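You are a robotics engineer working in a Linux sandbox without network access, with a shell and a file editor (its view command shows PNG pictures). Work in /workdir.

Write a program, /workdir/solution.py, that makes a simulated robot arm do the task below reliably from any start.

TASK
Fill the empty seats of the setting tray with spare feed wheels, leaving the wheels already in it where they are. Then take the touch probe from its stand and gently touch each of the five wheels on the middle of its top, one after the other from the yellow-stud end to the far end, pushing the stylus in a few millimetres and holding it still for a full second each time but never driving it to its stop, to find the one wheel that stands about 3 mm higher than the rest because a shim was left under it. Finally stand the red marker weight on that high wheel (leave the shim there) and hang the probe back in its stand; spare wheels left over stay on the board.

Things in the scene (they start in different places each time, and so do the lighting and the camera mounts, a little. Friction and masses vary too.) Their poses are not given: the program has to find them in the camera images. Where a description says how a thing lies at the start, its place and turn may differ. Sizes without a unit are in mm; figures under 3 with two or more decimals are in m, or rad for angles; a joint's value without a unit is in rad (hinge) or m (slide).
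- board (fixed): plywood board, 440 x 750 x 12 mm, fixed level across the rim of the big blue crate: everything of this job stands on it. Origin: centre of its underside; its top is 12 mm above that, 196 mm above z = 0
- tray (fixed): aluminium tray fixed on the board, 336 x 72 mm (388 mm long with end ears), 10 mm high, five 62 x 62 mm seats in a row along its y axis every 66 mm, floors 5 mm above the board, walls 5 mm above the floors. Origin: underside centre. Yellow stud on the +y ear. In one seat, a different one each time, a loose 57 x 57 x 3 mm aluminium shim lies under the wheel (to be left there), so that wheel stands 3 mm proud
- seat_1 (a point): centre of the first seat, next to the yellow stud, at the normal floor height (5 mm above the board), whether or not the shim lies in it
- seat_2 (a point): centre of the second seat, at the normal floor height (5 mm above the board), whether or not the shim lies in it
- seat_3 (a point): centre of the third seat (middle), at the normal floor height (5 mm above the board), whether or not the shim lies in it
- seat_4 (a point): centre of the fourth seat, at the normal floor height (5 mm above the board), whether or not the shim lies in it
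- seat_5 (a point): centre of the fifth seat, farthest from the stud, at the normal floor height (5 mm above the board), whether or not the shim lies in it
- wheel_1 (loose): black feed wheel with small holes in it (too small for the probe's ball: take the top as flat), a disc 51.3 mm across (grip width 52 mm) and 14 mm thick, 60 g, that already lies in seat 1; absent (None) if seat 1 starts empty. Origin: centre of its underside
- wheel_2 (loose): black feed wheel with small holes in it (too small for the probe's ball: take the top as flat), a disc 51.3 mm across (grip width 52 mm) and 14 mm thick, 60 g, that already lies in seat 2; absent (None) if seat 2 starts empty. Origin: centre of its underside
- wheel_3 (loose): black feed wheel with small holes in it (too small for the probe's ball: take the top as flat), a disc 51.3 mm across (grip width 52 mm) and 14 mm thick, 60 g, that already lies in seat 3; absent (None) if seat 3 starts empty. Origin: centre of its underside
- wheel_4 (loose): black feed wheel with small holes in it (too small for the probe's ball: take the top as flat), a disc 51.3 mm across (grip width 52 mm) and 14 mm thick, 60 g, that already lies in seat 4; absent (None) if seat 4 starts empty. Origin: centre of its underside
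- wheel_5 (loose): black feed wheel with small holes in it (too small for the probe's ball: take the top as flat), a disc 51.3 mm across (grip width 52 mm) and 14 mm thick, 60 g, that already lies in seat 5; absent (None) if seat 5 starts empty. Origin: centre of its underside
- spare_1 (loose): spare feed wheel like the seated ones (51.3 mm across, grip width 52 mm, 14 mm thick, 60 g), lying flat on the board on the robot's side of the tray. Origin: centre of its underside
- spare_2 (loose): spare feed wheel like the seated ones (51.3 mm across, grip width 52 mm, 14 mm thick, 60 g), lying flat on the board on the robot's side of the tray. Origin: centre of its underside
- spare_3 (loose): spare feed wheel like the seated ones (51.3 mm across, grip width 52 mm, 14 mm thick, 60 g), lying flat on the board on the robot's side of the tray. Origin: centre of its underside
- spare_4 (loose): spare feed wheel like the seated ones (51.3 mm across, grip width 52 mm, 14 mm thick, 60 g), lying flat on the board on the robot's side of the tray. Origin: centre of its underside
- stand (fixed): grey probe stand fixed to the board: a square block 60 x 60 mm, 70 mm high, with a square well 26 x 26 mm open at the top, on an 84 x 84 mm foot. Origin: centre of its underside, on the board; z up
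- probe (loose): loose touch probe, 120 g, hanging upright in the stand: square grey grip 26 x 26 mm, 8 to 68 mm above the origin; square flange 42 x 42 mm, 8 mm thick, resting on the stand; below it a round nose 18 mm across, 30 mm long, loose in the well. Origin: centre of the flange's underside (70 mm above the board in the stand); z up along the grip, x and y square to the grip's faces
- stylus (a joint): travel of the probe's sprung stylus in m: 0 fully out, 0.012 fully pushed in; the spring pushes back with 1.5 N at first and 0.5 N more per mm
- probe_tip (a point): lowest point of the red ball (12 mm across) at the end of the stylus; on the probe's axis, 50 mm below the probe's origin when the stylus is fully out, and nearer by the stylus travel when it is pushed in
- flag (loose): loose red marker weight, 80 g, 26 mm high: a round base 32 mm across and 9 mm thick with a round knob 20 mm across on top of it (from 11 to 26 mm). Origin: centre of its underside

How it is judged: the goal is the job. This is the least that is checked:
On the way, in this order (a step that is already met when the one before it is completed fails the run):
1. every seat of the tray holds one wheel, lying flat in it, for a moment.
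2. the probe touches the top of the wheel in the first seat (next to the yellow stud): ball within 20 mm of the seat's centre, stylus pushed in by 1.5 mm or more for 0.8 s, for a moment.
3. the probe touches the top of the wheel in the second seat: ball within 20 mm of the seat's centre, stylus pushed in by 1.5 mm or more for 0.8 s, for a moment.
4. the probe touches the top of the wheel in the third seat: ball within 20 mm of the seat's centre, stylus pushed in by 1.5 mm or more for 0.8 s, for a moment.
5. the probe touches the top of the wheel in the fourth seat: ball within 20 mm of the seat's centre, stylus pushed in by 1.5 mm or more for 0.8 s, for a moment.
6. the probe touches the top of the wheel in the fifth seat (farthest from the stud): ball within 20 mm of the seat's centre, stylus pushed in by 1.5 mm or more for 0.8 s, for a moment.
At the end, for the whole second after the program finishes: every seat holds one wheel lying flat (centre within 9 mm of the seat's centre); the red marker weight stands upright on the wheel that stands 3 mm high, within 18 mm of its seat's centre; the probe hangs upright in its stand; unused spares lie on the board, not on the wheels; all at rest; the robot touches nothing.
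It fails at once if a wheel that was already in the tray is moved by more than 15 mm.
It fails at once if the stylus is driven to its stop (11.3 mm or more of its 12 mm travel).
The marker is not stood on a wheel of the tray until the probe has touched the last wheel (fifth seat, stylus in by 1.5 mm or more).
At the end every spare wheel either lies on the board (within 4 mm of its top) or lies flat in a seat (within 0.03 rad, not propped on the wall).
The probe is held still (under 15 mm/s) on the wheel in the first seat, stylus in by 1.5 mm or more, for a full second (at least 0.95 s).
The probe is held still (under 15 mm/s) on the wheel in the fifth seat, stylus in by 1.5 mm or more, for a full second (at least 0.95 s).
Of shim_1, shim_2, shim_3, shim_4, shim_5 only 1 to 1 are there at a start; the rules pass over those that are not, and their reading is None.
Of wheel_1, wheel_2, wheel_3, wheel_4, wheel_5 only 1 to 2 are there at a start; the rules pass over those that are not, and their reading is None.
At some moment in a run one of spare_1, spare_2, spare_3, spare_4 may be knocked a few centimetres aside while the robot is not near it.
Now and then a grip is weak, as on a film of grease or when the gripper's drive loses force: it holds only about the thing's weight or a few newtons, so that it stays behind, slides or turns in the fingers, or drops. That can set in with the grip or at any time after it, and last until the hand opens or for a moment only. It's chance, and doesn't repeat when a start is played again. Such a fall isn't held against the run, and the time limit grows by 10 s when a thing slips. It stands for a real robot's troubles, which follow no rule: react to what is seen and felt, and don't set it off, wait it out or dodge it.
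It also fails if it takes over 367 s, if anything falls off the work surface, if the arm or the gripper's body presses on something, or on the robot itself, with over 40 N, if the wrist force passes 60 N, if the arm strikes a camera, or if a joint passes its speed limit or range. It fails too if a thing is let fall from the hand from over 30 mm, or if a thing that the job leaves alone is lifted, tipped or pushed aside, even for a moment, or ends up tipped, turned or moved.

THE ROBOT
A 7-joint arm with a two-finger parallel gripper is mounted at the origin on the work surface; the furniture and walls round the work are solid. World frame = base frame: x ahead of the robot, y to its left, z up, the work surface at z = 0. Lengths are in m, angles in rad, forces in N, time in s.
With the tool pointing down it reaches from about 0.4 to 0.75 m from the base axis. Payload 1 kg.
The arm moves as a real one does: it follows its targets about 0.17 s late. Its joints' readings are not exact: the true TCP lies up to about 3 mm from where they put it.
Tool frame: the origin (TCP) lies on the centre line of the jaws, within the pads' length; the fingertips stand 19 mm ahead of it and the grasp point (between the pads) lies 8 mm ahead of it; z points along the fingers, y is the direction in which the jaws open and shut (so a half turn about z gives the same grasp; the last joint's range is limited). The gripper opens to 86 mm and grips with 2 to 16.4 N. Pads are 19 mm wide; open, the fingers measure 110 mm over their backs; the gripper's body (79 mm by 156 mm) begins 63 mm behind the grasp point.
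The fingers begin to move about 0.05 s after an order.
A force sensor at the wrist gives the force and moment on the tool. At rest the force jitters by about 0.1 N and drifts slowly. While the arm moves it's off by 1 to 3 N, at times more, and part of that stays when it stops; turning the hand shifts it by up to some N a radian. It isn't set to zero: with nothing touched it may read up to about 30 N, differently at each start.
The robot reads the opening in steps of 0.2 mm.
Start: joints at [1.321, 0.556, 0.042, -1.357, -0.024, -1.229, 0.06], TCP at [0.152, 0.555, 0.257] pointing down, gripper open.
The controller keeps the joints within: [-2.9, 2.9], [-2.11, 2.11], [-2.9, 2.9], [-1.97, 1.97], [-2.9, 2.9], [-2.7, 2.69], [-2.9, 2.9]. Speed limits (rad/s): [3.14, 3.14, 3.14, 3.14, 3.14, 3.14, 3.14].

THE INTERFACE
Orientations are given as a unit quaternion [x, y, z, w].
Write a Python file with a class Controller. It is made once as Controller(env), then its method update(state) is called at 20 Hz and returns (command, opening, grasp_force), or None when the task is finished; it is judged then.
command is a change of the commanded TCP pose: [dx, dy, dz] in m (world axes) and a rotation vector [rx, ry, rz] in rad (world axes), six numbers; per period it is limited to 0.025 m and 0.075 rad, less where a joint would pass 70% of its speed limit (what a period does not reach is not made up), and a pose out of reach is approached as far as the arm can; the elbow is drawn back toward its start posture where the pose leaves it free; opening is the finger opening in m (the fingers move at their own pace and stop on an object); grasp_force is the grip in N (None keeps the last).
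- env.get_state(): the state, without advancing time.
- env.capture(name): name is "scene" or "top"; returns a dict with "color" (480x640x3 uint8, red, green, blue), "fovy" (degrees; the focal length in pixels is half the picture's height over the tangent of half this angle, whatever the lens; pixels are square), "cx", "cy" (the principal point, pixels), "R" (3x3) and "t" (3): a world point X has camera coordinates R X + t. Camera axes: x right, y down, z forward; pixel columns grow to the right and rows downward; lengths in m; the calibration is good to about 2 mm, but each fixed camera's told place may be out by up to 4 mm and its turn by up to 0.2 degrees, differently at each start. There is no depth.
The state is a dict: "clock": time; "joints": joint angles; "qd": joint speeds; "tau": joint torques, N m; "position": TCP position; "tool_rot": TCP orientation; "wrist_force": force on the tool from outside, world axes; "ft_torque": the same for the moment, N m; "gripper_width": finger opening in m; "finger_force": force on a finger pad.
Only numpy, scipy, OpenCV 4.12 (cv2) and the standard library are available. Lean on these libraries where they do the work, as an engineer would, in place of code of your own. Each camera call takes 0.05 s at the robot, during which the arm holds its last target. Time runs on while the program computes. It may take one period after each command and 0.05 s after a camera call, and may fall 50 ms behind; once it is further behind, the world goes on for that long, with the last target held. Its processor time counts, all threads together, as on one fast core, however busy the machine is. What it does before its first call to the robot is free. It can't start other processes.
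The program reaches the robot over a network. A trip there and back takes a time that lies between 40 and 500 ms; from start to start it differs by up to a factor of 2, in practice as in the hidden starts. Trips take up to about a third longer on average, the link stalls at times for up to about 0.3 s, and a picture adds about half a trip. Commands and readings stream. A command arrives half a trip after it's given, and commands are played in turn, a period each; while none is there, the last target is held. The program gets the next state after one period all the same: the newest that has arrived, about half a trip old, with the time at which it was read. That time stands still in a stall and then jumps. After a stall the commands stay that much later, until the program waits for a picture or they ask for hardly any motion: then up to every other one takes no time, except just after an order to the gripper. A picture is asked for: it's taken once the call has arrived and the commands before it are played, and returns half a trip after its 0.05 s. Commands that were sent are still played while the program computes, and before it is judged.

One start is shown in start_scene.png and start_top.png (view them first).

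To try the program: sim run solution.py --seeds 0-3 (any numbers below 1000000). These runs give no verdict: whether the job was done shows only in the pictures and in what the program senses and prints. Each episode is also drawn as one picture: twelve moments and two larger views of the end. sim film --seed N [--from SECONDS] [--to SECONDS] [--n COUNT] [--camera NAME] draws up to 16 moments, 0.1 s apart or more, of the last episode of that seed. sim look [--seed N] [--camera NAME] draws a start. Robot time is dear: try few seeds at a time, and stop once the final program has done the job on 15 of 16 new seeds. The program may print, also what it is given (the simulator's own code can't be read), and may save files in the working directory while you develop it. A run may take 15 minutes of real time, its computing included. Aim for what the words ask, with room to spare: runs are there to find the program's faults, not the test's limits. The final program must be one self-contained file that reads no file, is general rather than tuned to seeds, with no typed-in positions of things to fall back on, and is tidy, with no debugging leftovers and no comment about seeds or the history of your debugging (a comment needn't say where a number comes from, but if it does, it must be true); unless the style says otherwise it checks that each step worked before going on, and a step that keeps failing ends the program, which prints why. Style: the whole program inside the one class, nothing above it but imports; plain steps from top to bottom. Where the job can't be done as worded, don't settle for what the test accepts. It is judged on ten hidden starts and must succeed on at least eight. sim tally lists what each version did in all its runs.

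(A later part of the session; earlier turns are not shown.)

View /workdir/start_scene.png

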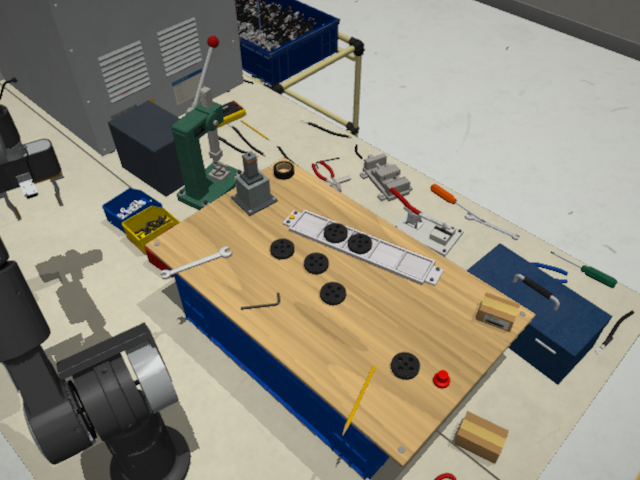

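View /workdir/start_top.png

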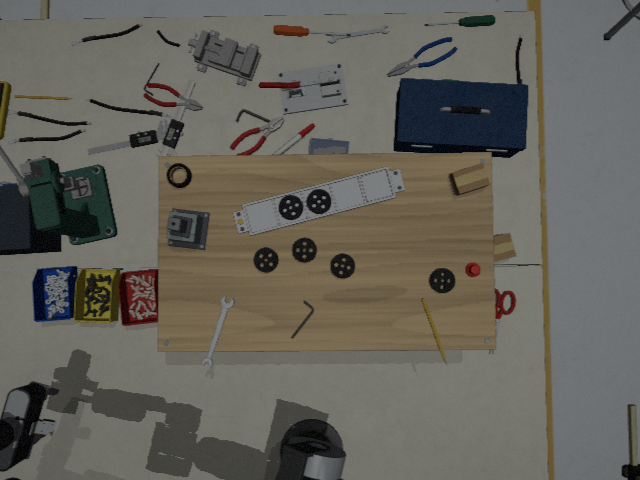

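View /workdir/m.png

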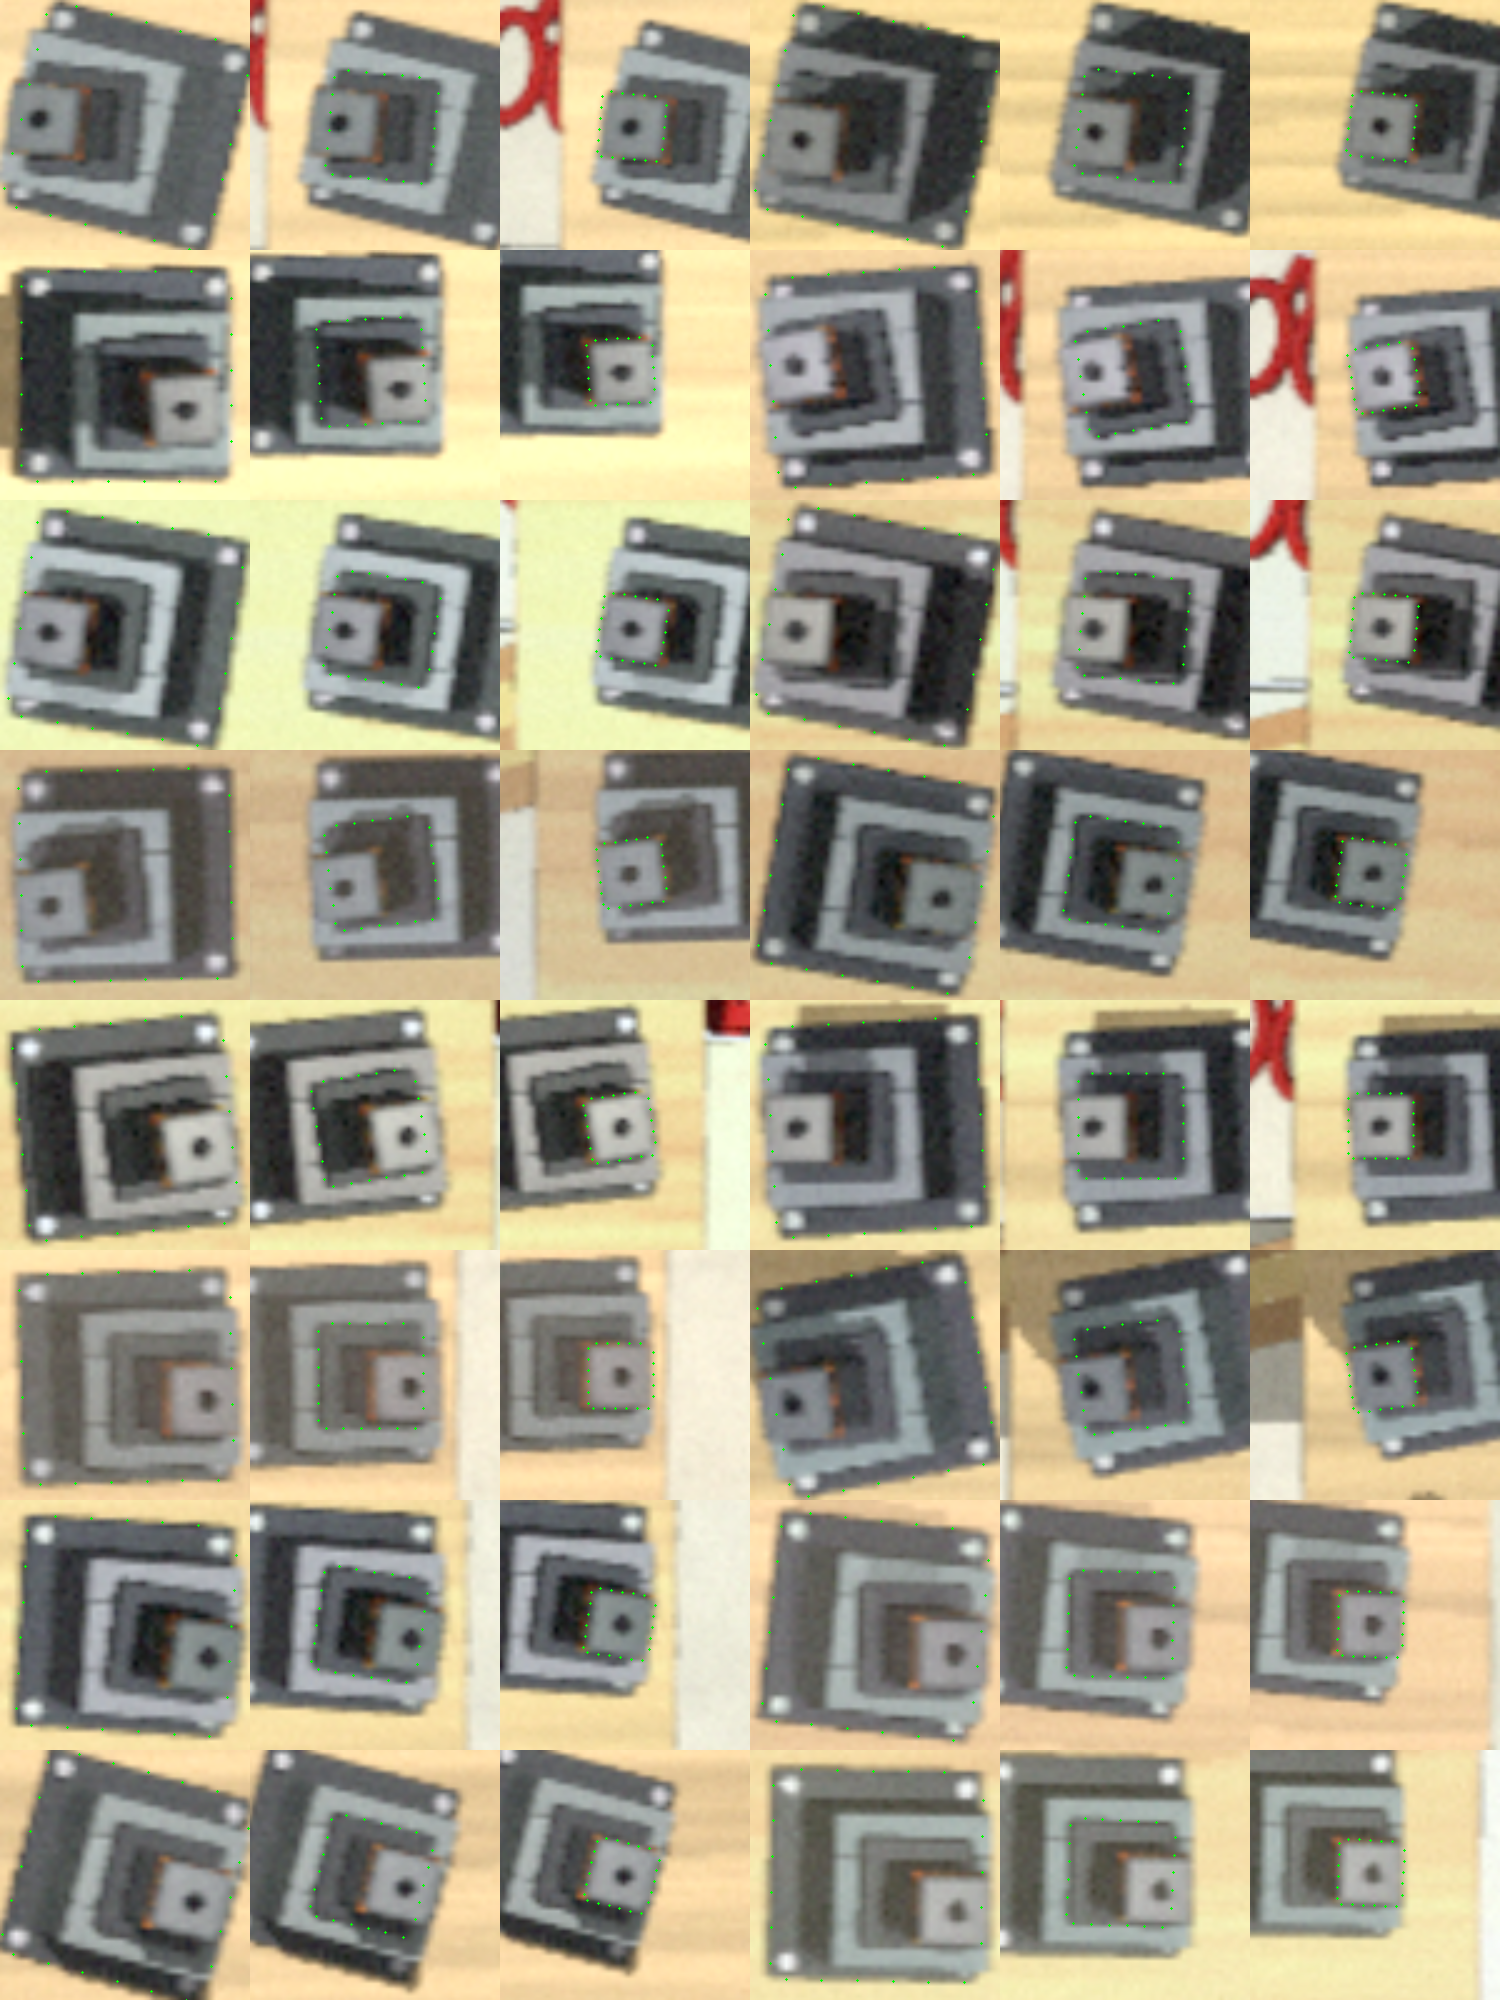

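```bash
cd /workdir; sed '/^if __name__/,$d' vis.py > exp.py; cat >> exp.py <<'E'
from scipy.spatial.transform import Rotation as Rot
import pickle
class Controller(V):
    def __init__(s,env):
        s.env=env;s.state=env.get_state();s.pos=np.array(s.state['position']);s.rot=Rot.from_quat(s.state['tool_rot'])
        m=s.rot.as_matrix();s.yaw=np.arctan2(m[1,0],m[0,0]);s.open=.08;s.force=16;s.log=[];s.tag='';s.shots={};s.plan=s.job()
    def update(s,st):
        s.state=st
        c=next(s.plan,None)
        s.log.append(dict(st,cmd=s.pos.copy(),tag=s.tag,open=s.open))
        if c is None: pickle.dump((s.log,s.shots),open('exp.pkl','wb'))
        return c
    def step(s,p,yaw):
        r=Rot.from_euler('xz',[np.pi,yaw]);c=np.r_[p-s.pos,(r*s.rot.inv()).as_rotvec()]
        s.pos,s.rot,s.yaw=np.array(p),r,yaw
        return c,s.open,s.force
    def wait(s,t):
        for _ in range(int(t*20)): yield s.step(s.pos,s.yaw)
    def move(s,p,yaw=None,v=.2,lin=False):
        p=np.array(p,float);yaw=s.yaw if yaw is None else yaw
        cyl=lambda p,y:np.array([np.hypot(*p[:2]),np.arctan2(p[1],p[0]),p[2],y])
        a,b=cyl(s.pos,s.yaw),cyl(p,yaw)
        n=int(20*max(np.linalg.norm(p-s.pos)/v,abs(yaw-s.yaw)/.7,.4))
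        for i in range(1,n+1):
            u=i/n if lin else (1-np.cos(np.pi*i/n))/2;q=a+(b-a)*u
            yield s.step(np.array([q[0]*np.cos(q[1]),q[0]*np.sin(q[1]),q[2]]),q[3])
    def snap(s,n): s.shots[n]=(s.env.capture('top'),s.env.capture('scene'),s.state)
    def job(s):
        shot=s.env.capture('top');s.find_board(shot);tr=s.find_tray(shot)[0];pr=s.find_probe(shot,s.find_stand(shot)[0])[0]
        W=[w[0] for w in s.find_wheels(shot) if w[3]>.2 and w[4]<.4]
        B=s.BOARD+.019;home=s.pos.copy();hy=s.yaw
        w=W[1];print(W,pr)
        yield from s.move([*home[:2],.39])
        s.tag='go';yield from s.move([*w,.39],0);yield from s.move([*w,B+.06]);yield from s.wait(1);s.snap('hover')
        s.tag='down';yield from s.move([*w,B+.006],v=.05);yield from s.wait(1)
        s.tag='grip';s.open=.03;yield from s.wait(2);s.snap('grip');s.open=.07;yield from s.wait(1)
        s.tag='turn';yield from s.move(s.pos,np.pi/2);yield from s.wait(1)
        s.tag='grip';s.open=.03;yield from s.wait(2);s.open=.07;yield from s.wait(1)
        yield from s.move([*w,B+.03],v=.05);s.open=0.01;yield from s.wait(2)
        s.tag='touch';yield from s.move([*w,B+.019],v=.02);yield from s.wait(1.5)
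        f0=s.state['wrist_force'][2]
        for i in range(20):
            yield from s.move(s.pos-[0,0,.0005]);yield from s.wait(.6)
            if s.state['wrist_force'][2]-f0>12:break
        s.tag='go';yield from s.move([*w,.39]);s.open=.06
        yield from s.move([.16,.46,.39],1.2);yield from s.wait(1);s.snap('park')
        W2=[x[0] for x in s.find_wheels(s.shots['park'][0]) if x[3]>.2 and x[4]<.4]
        off=w-min(W2,key=lambda x:np.linalg.norm(x-w));print('off',off)
        p=pr[:2]+off;yaw=pr[2]-np.pi/2
        yield from s.move([*p,.39],yaw);s.tag='pdown';yield from s.move([*p,B+.085],v=.05);yield from s.wait(1)
        s.tag='pgrip';s.open=0;yield from s.wait(2);s.snap('pgrip')
        s.tag='plift';yield from s.move([*p,B+.15],v=.05);yield from s.wait(1);s.snap('plift')
        seat=min(W,key=lambda x:np.linalg.norm(x-tr[:2]))+off
        Z=B+.085-.02+.019
        for k,q in enumerate([seat,seat,w,W[2]+off]):
            z=Z-(0 if k<2 else .005)
            s.tag='pmove';yield from s.move([*q,s.pos[2]],v=.1);yield from s.move([*q,z+.007],v=.05);yield from s.wait(1.5)
            s.tag='t%d'%k
            if k==1:
                for i in range(11): yield from s.move(s.pos-[0,0,.001]);yield from s.wait(.7)
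            else: yield from s.move([*q,z-.004],v=.003,lin=True)
            yield from s.wait(2)
            if k==0:s.snap('touch')
            yield from s.move([*q,z+.007],v=.005,lin=True);yield from s.wait(1)
            yield from s.move([*q,z+.02],v=.05)
        s.tag='back';yield from s.move([*s.pos[:2],B+.15]);yield from s.move([*p,B+.15],v=.1);yield from s.wait(1);s.snap('pback')
        yield from s.move([*p,B+.086],v=.02);yield from s.wait(1);s.open=.06;yield from s.wait(1);yield from s.move([*p,.39],v=.05)
E
sim run exp.py --seeds 0
```

```text
seed 0: stopped at 51.13 s: the force at the wrist passed 60 N (51.13 s, 0.61 s of it while the program computed)
  peaks (forces smoothed over 0.04 s; joint_speed as a share of its limit): {'wrist_N': 60.61, 'joint_speed': 0.33}
  printed:
    [array([ 0.38713802, -0.19200912]), array([ 0.43397801, -0.02728111]), array([ 0.4733315 , -0.16195832]), array([0.50880004, 0.05720095]), array([ 0.60056214, -0.12433097])] [ 0.40616398 -0.34559461 -0.09692768]
    off [0.03802472 0.00143988]
seed 0 drawn, picture: /workdir/pics/film_19_0.png
1 run
```

View /workdir/pics/film_19_0.png

```bash
cd /workdir; sim film --seed 0 --from 6 --to 36 --n 16
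```

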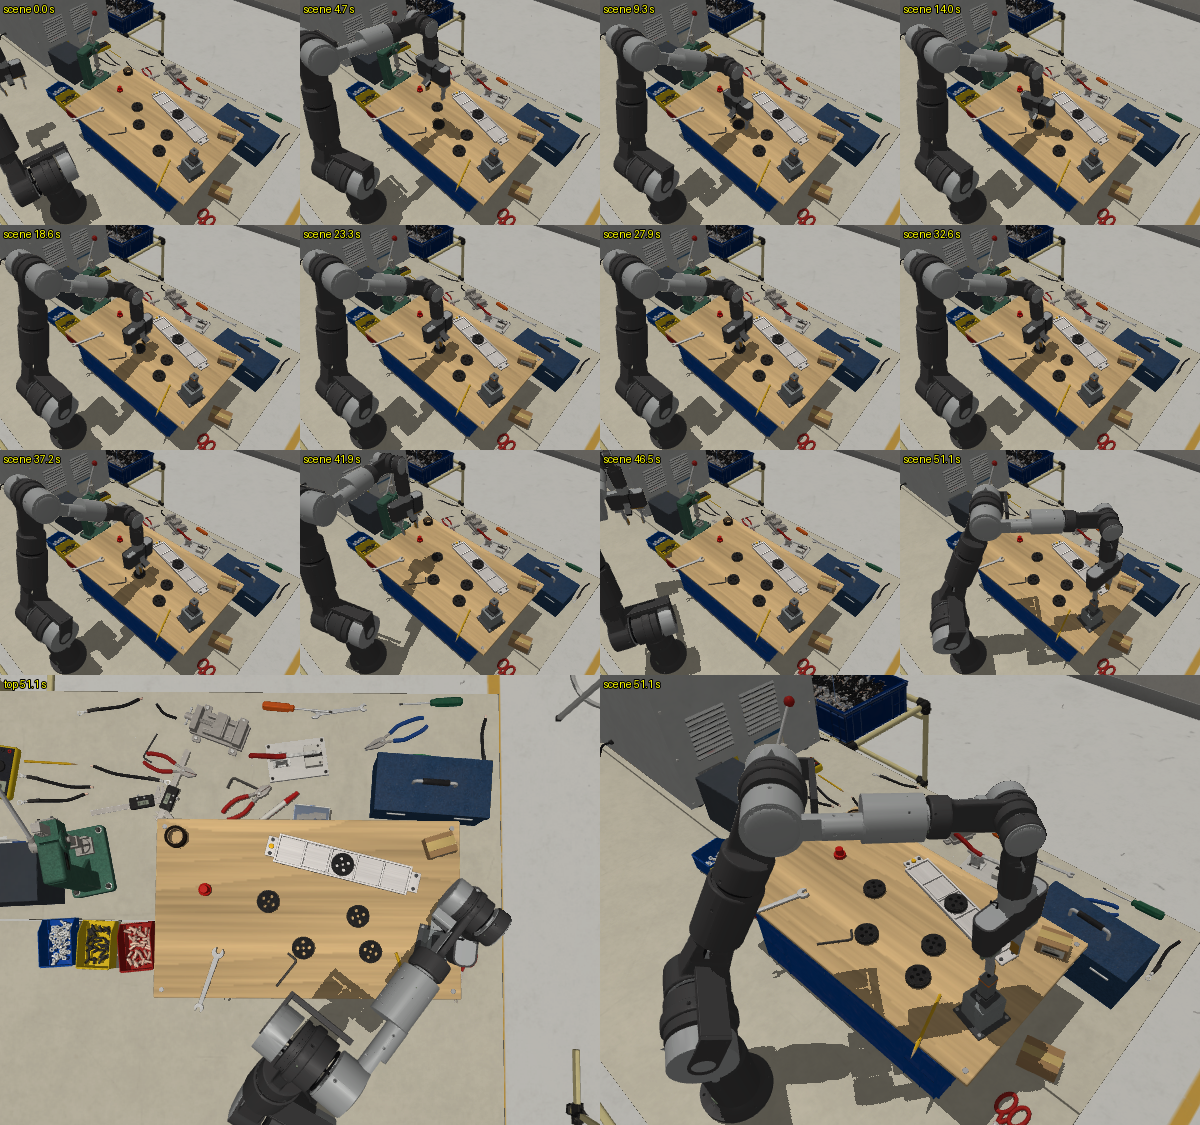

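```text
picture: /workdir/pics/part_0_0.png
```

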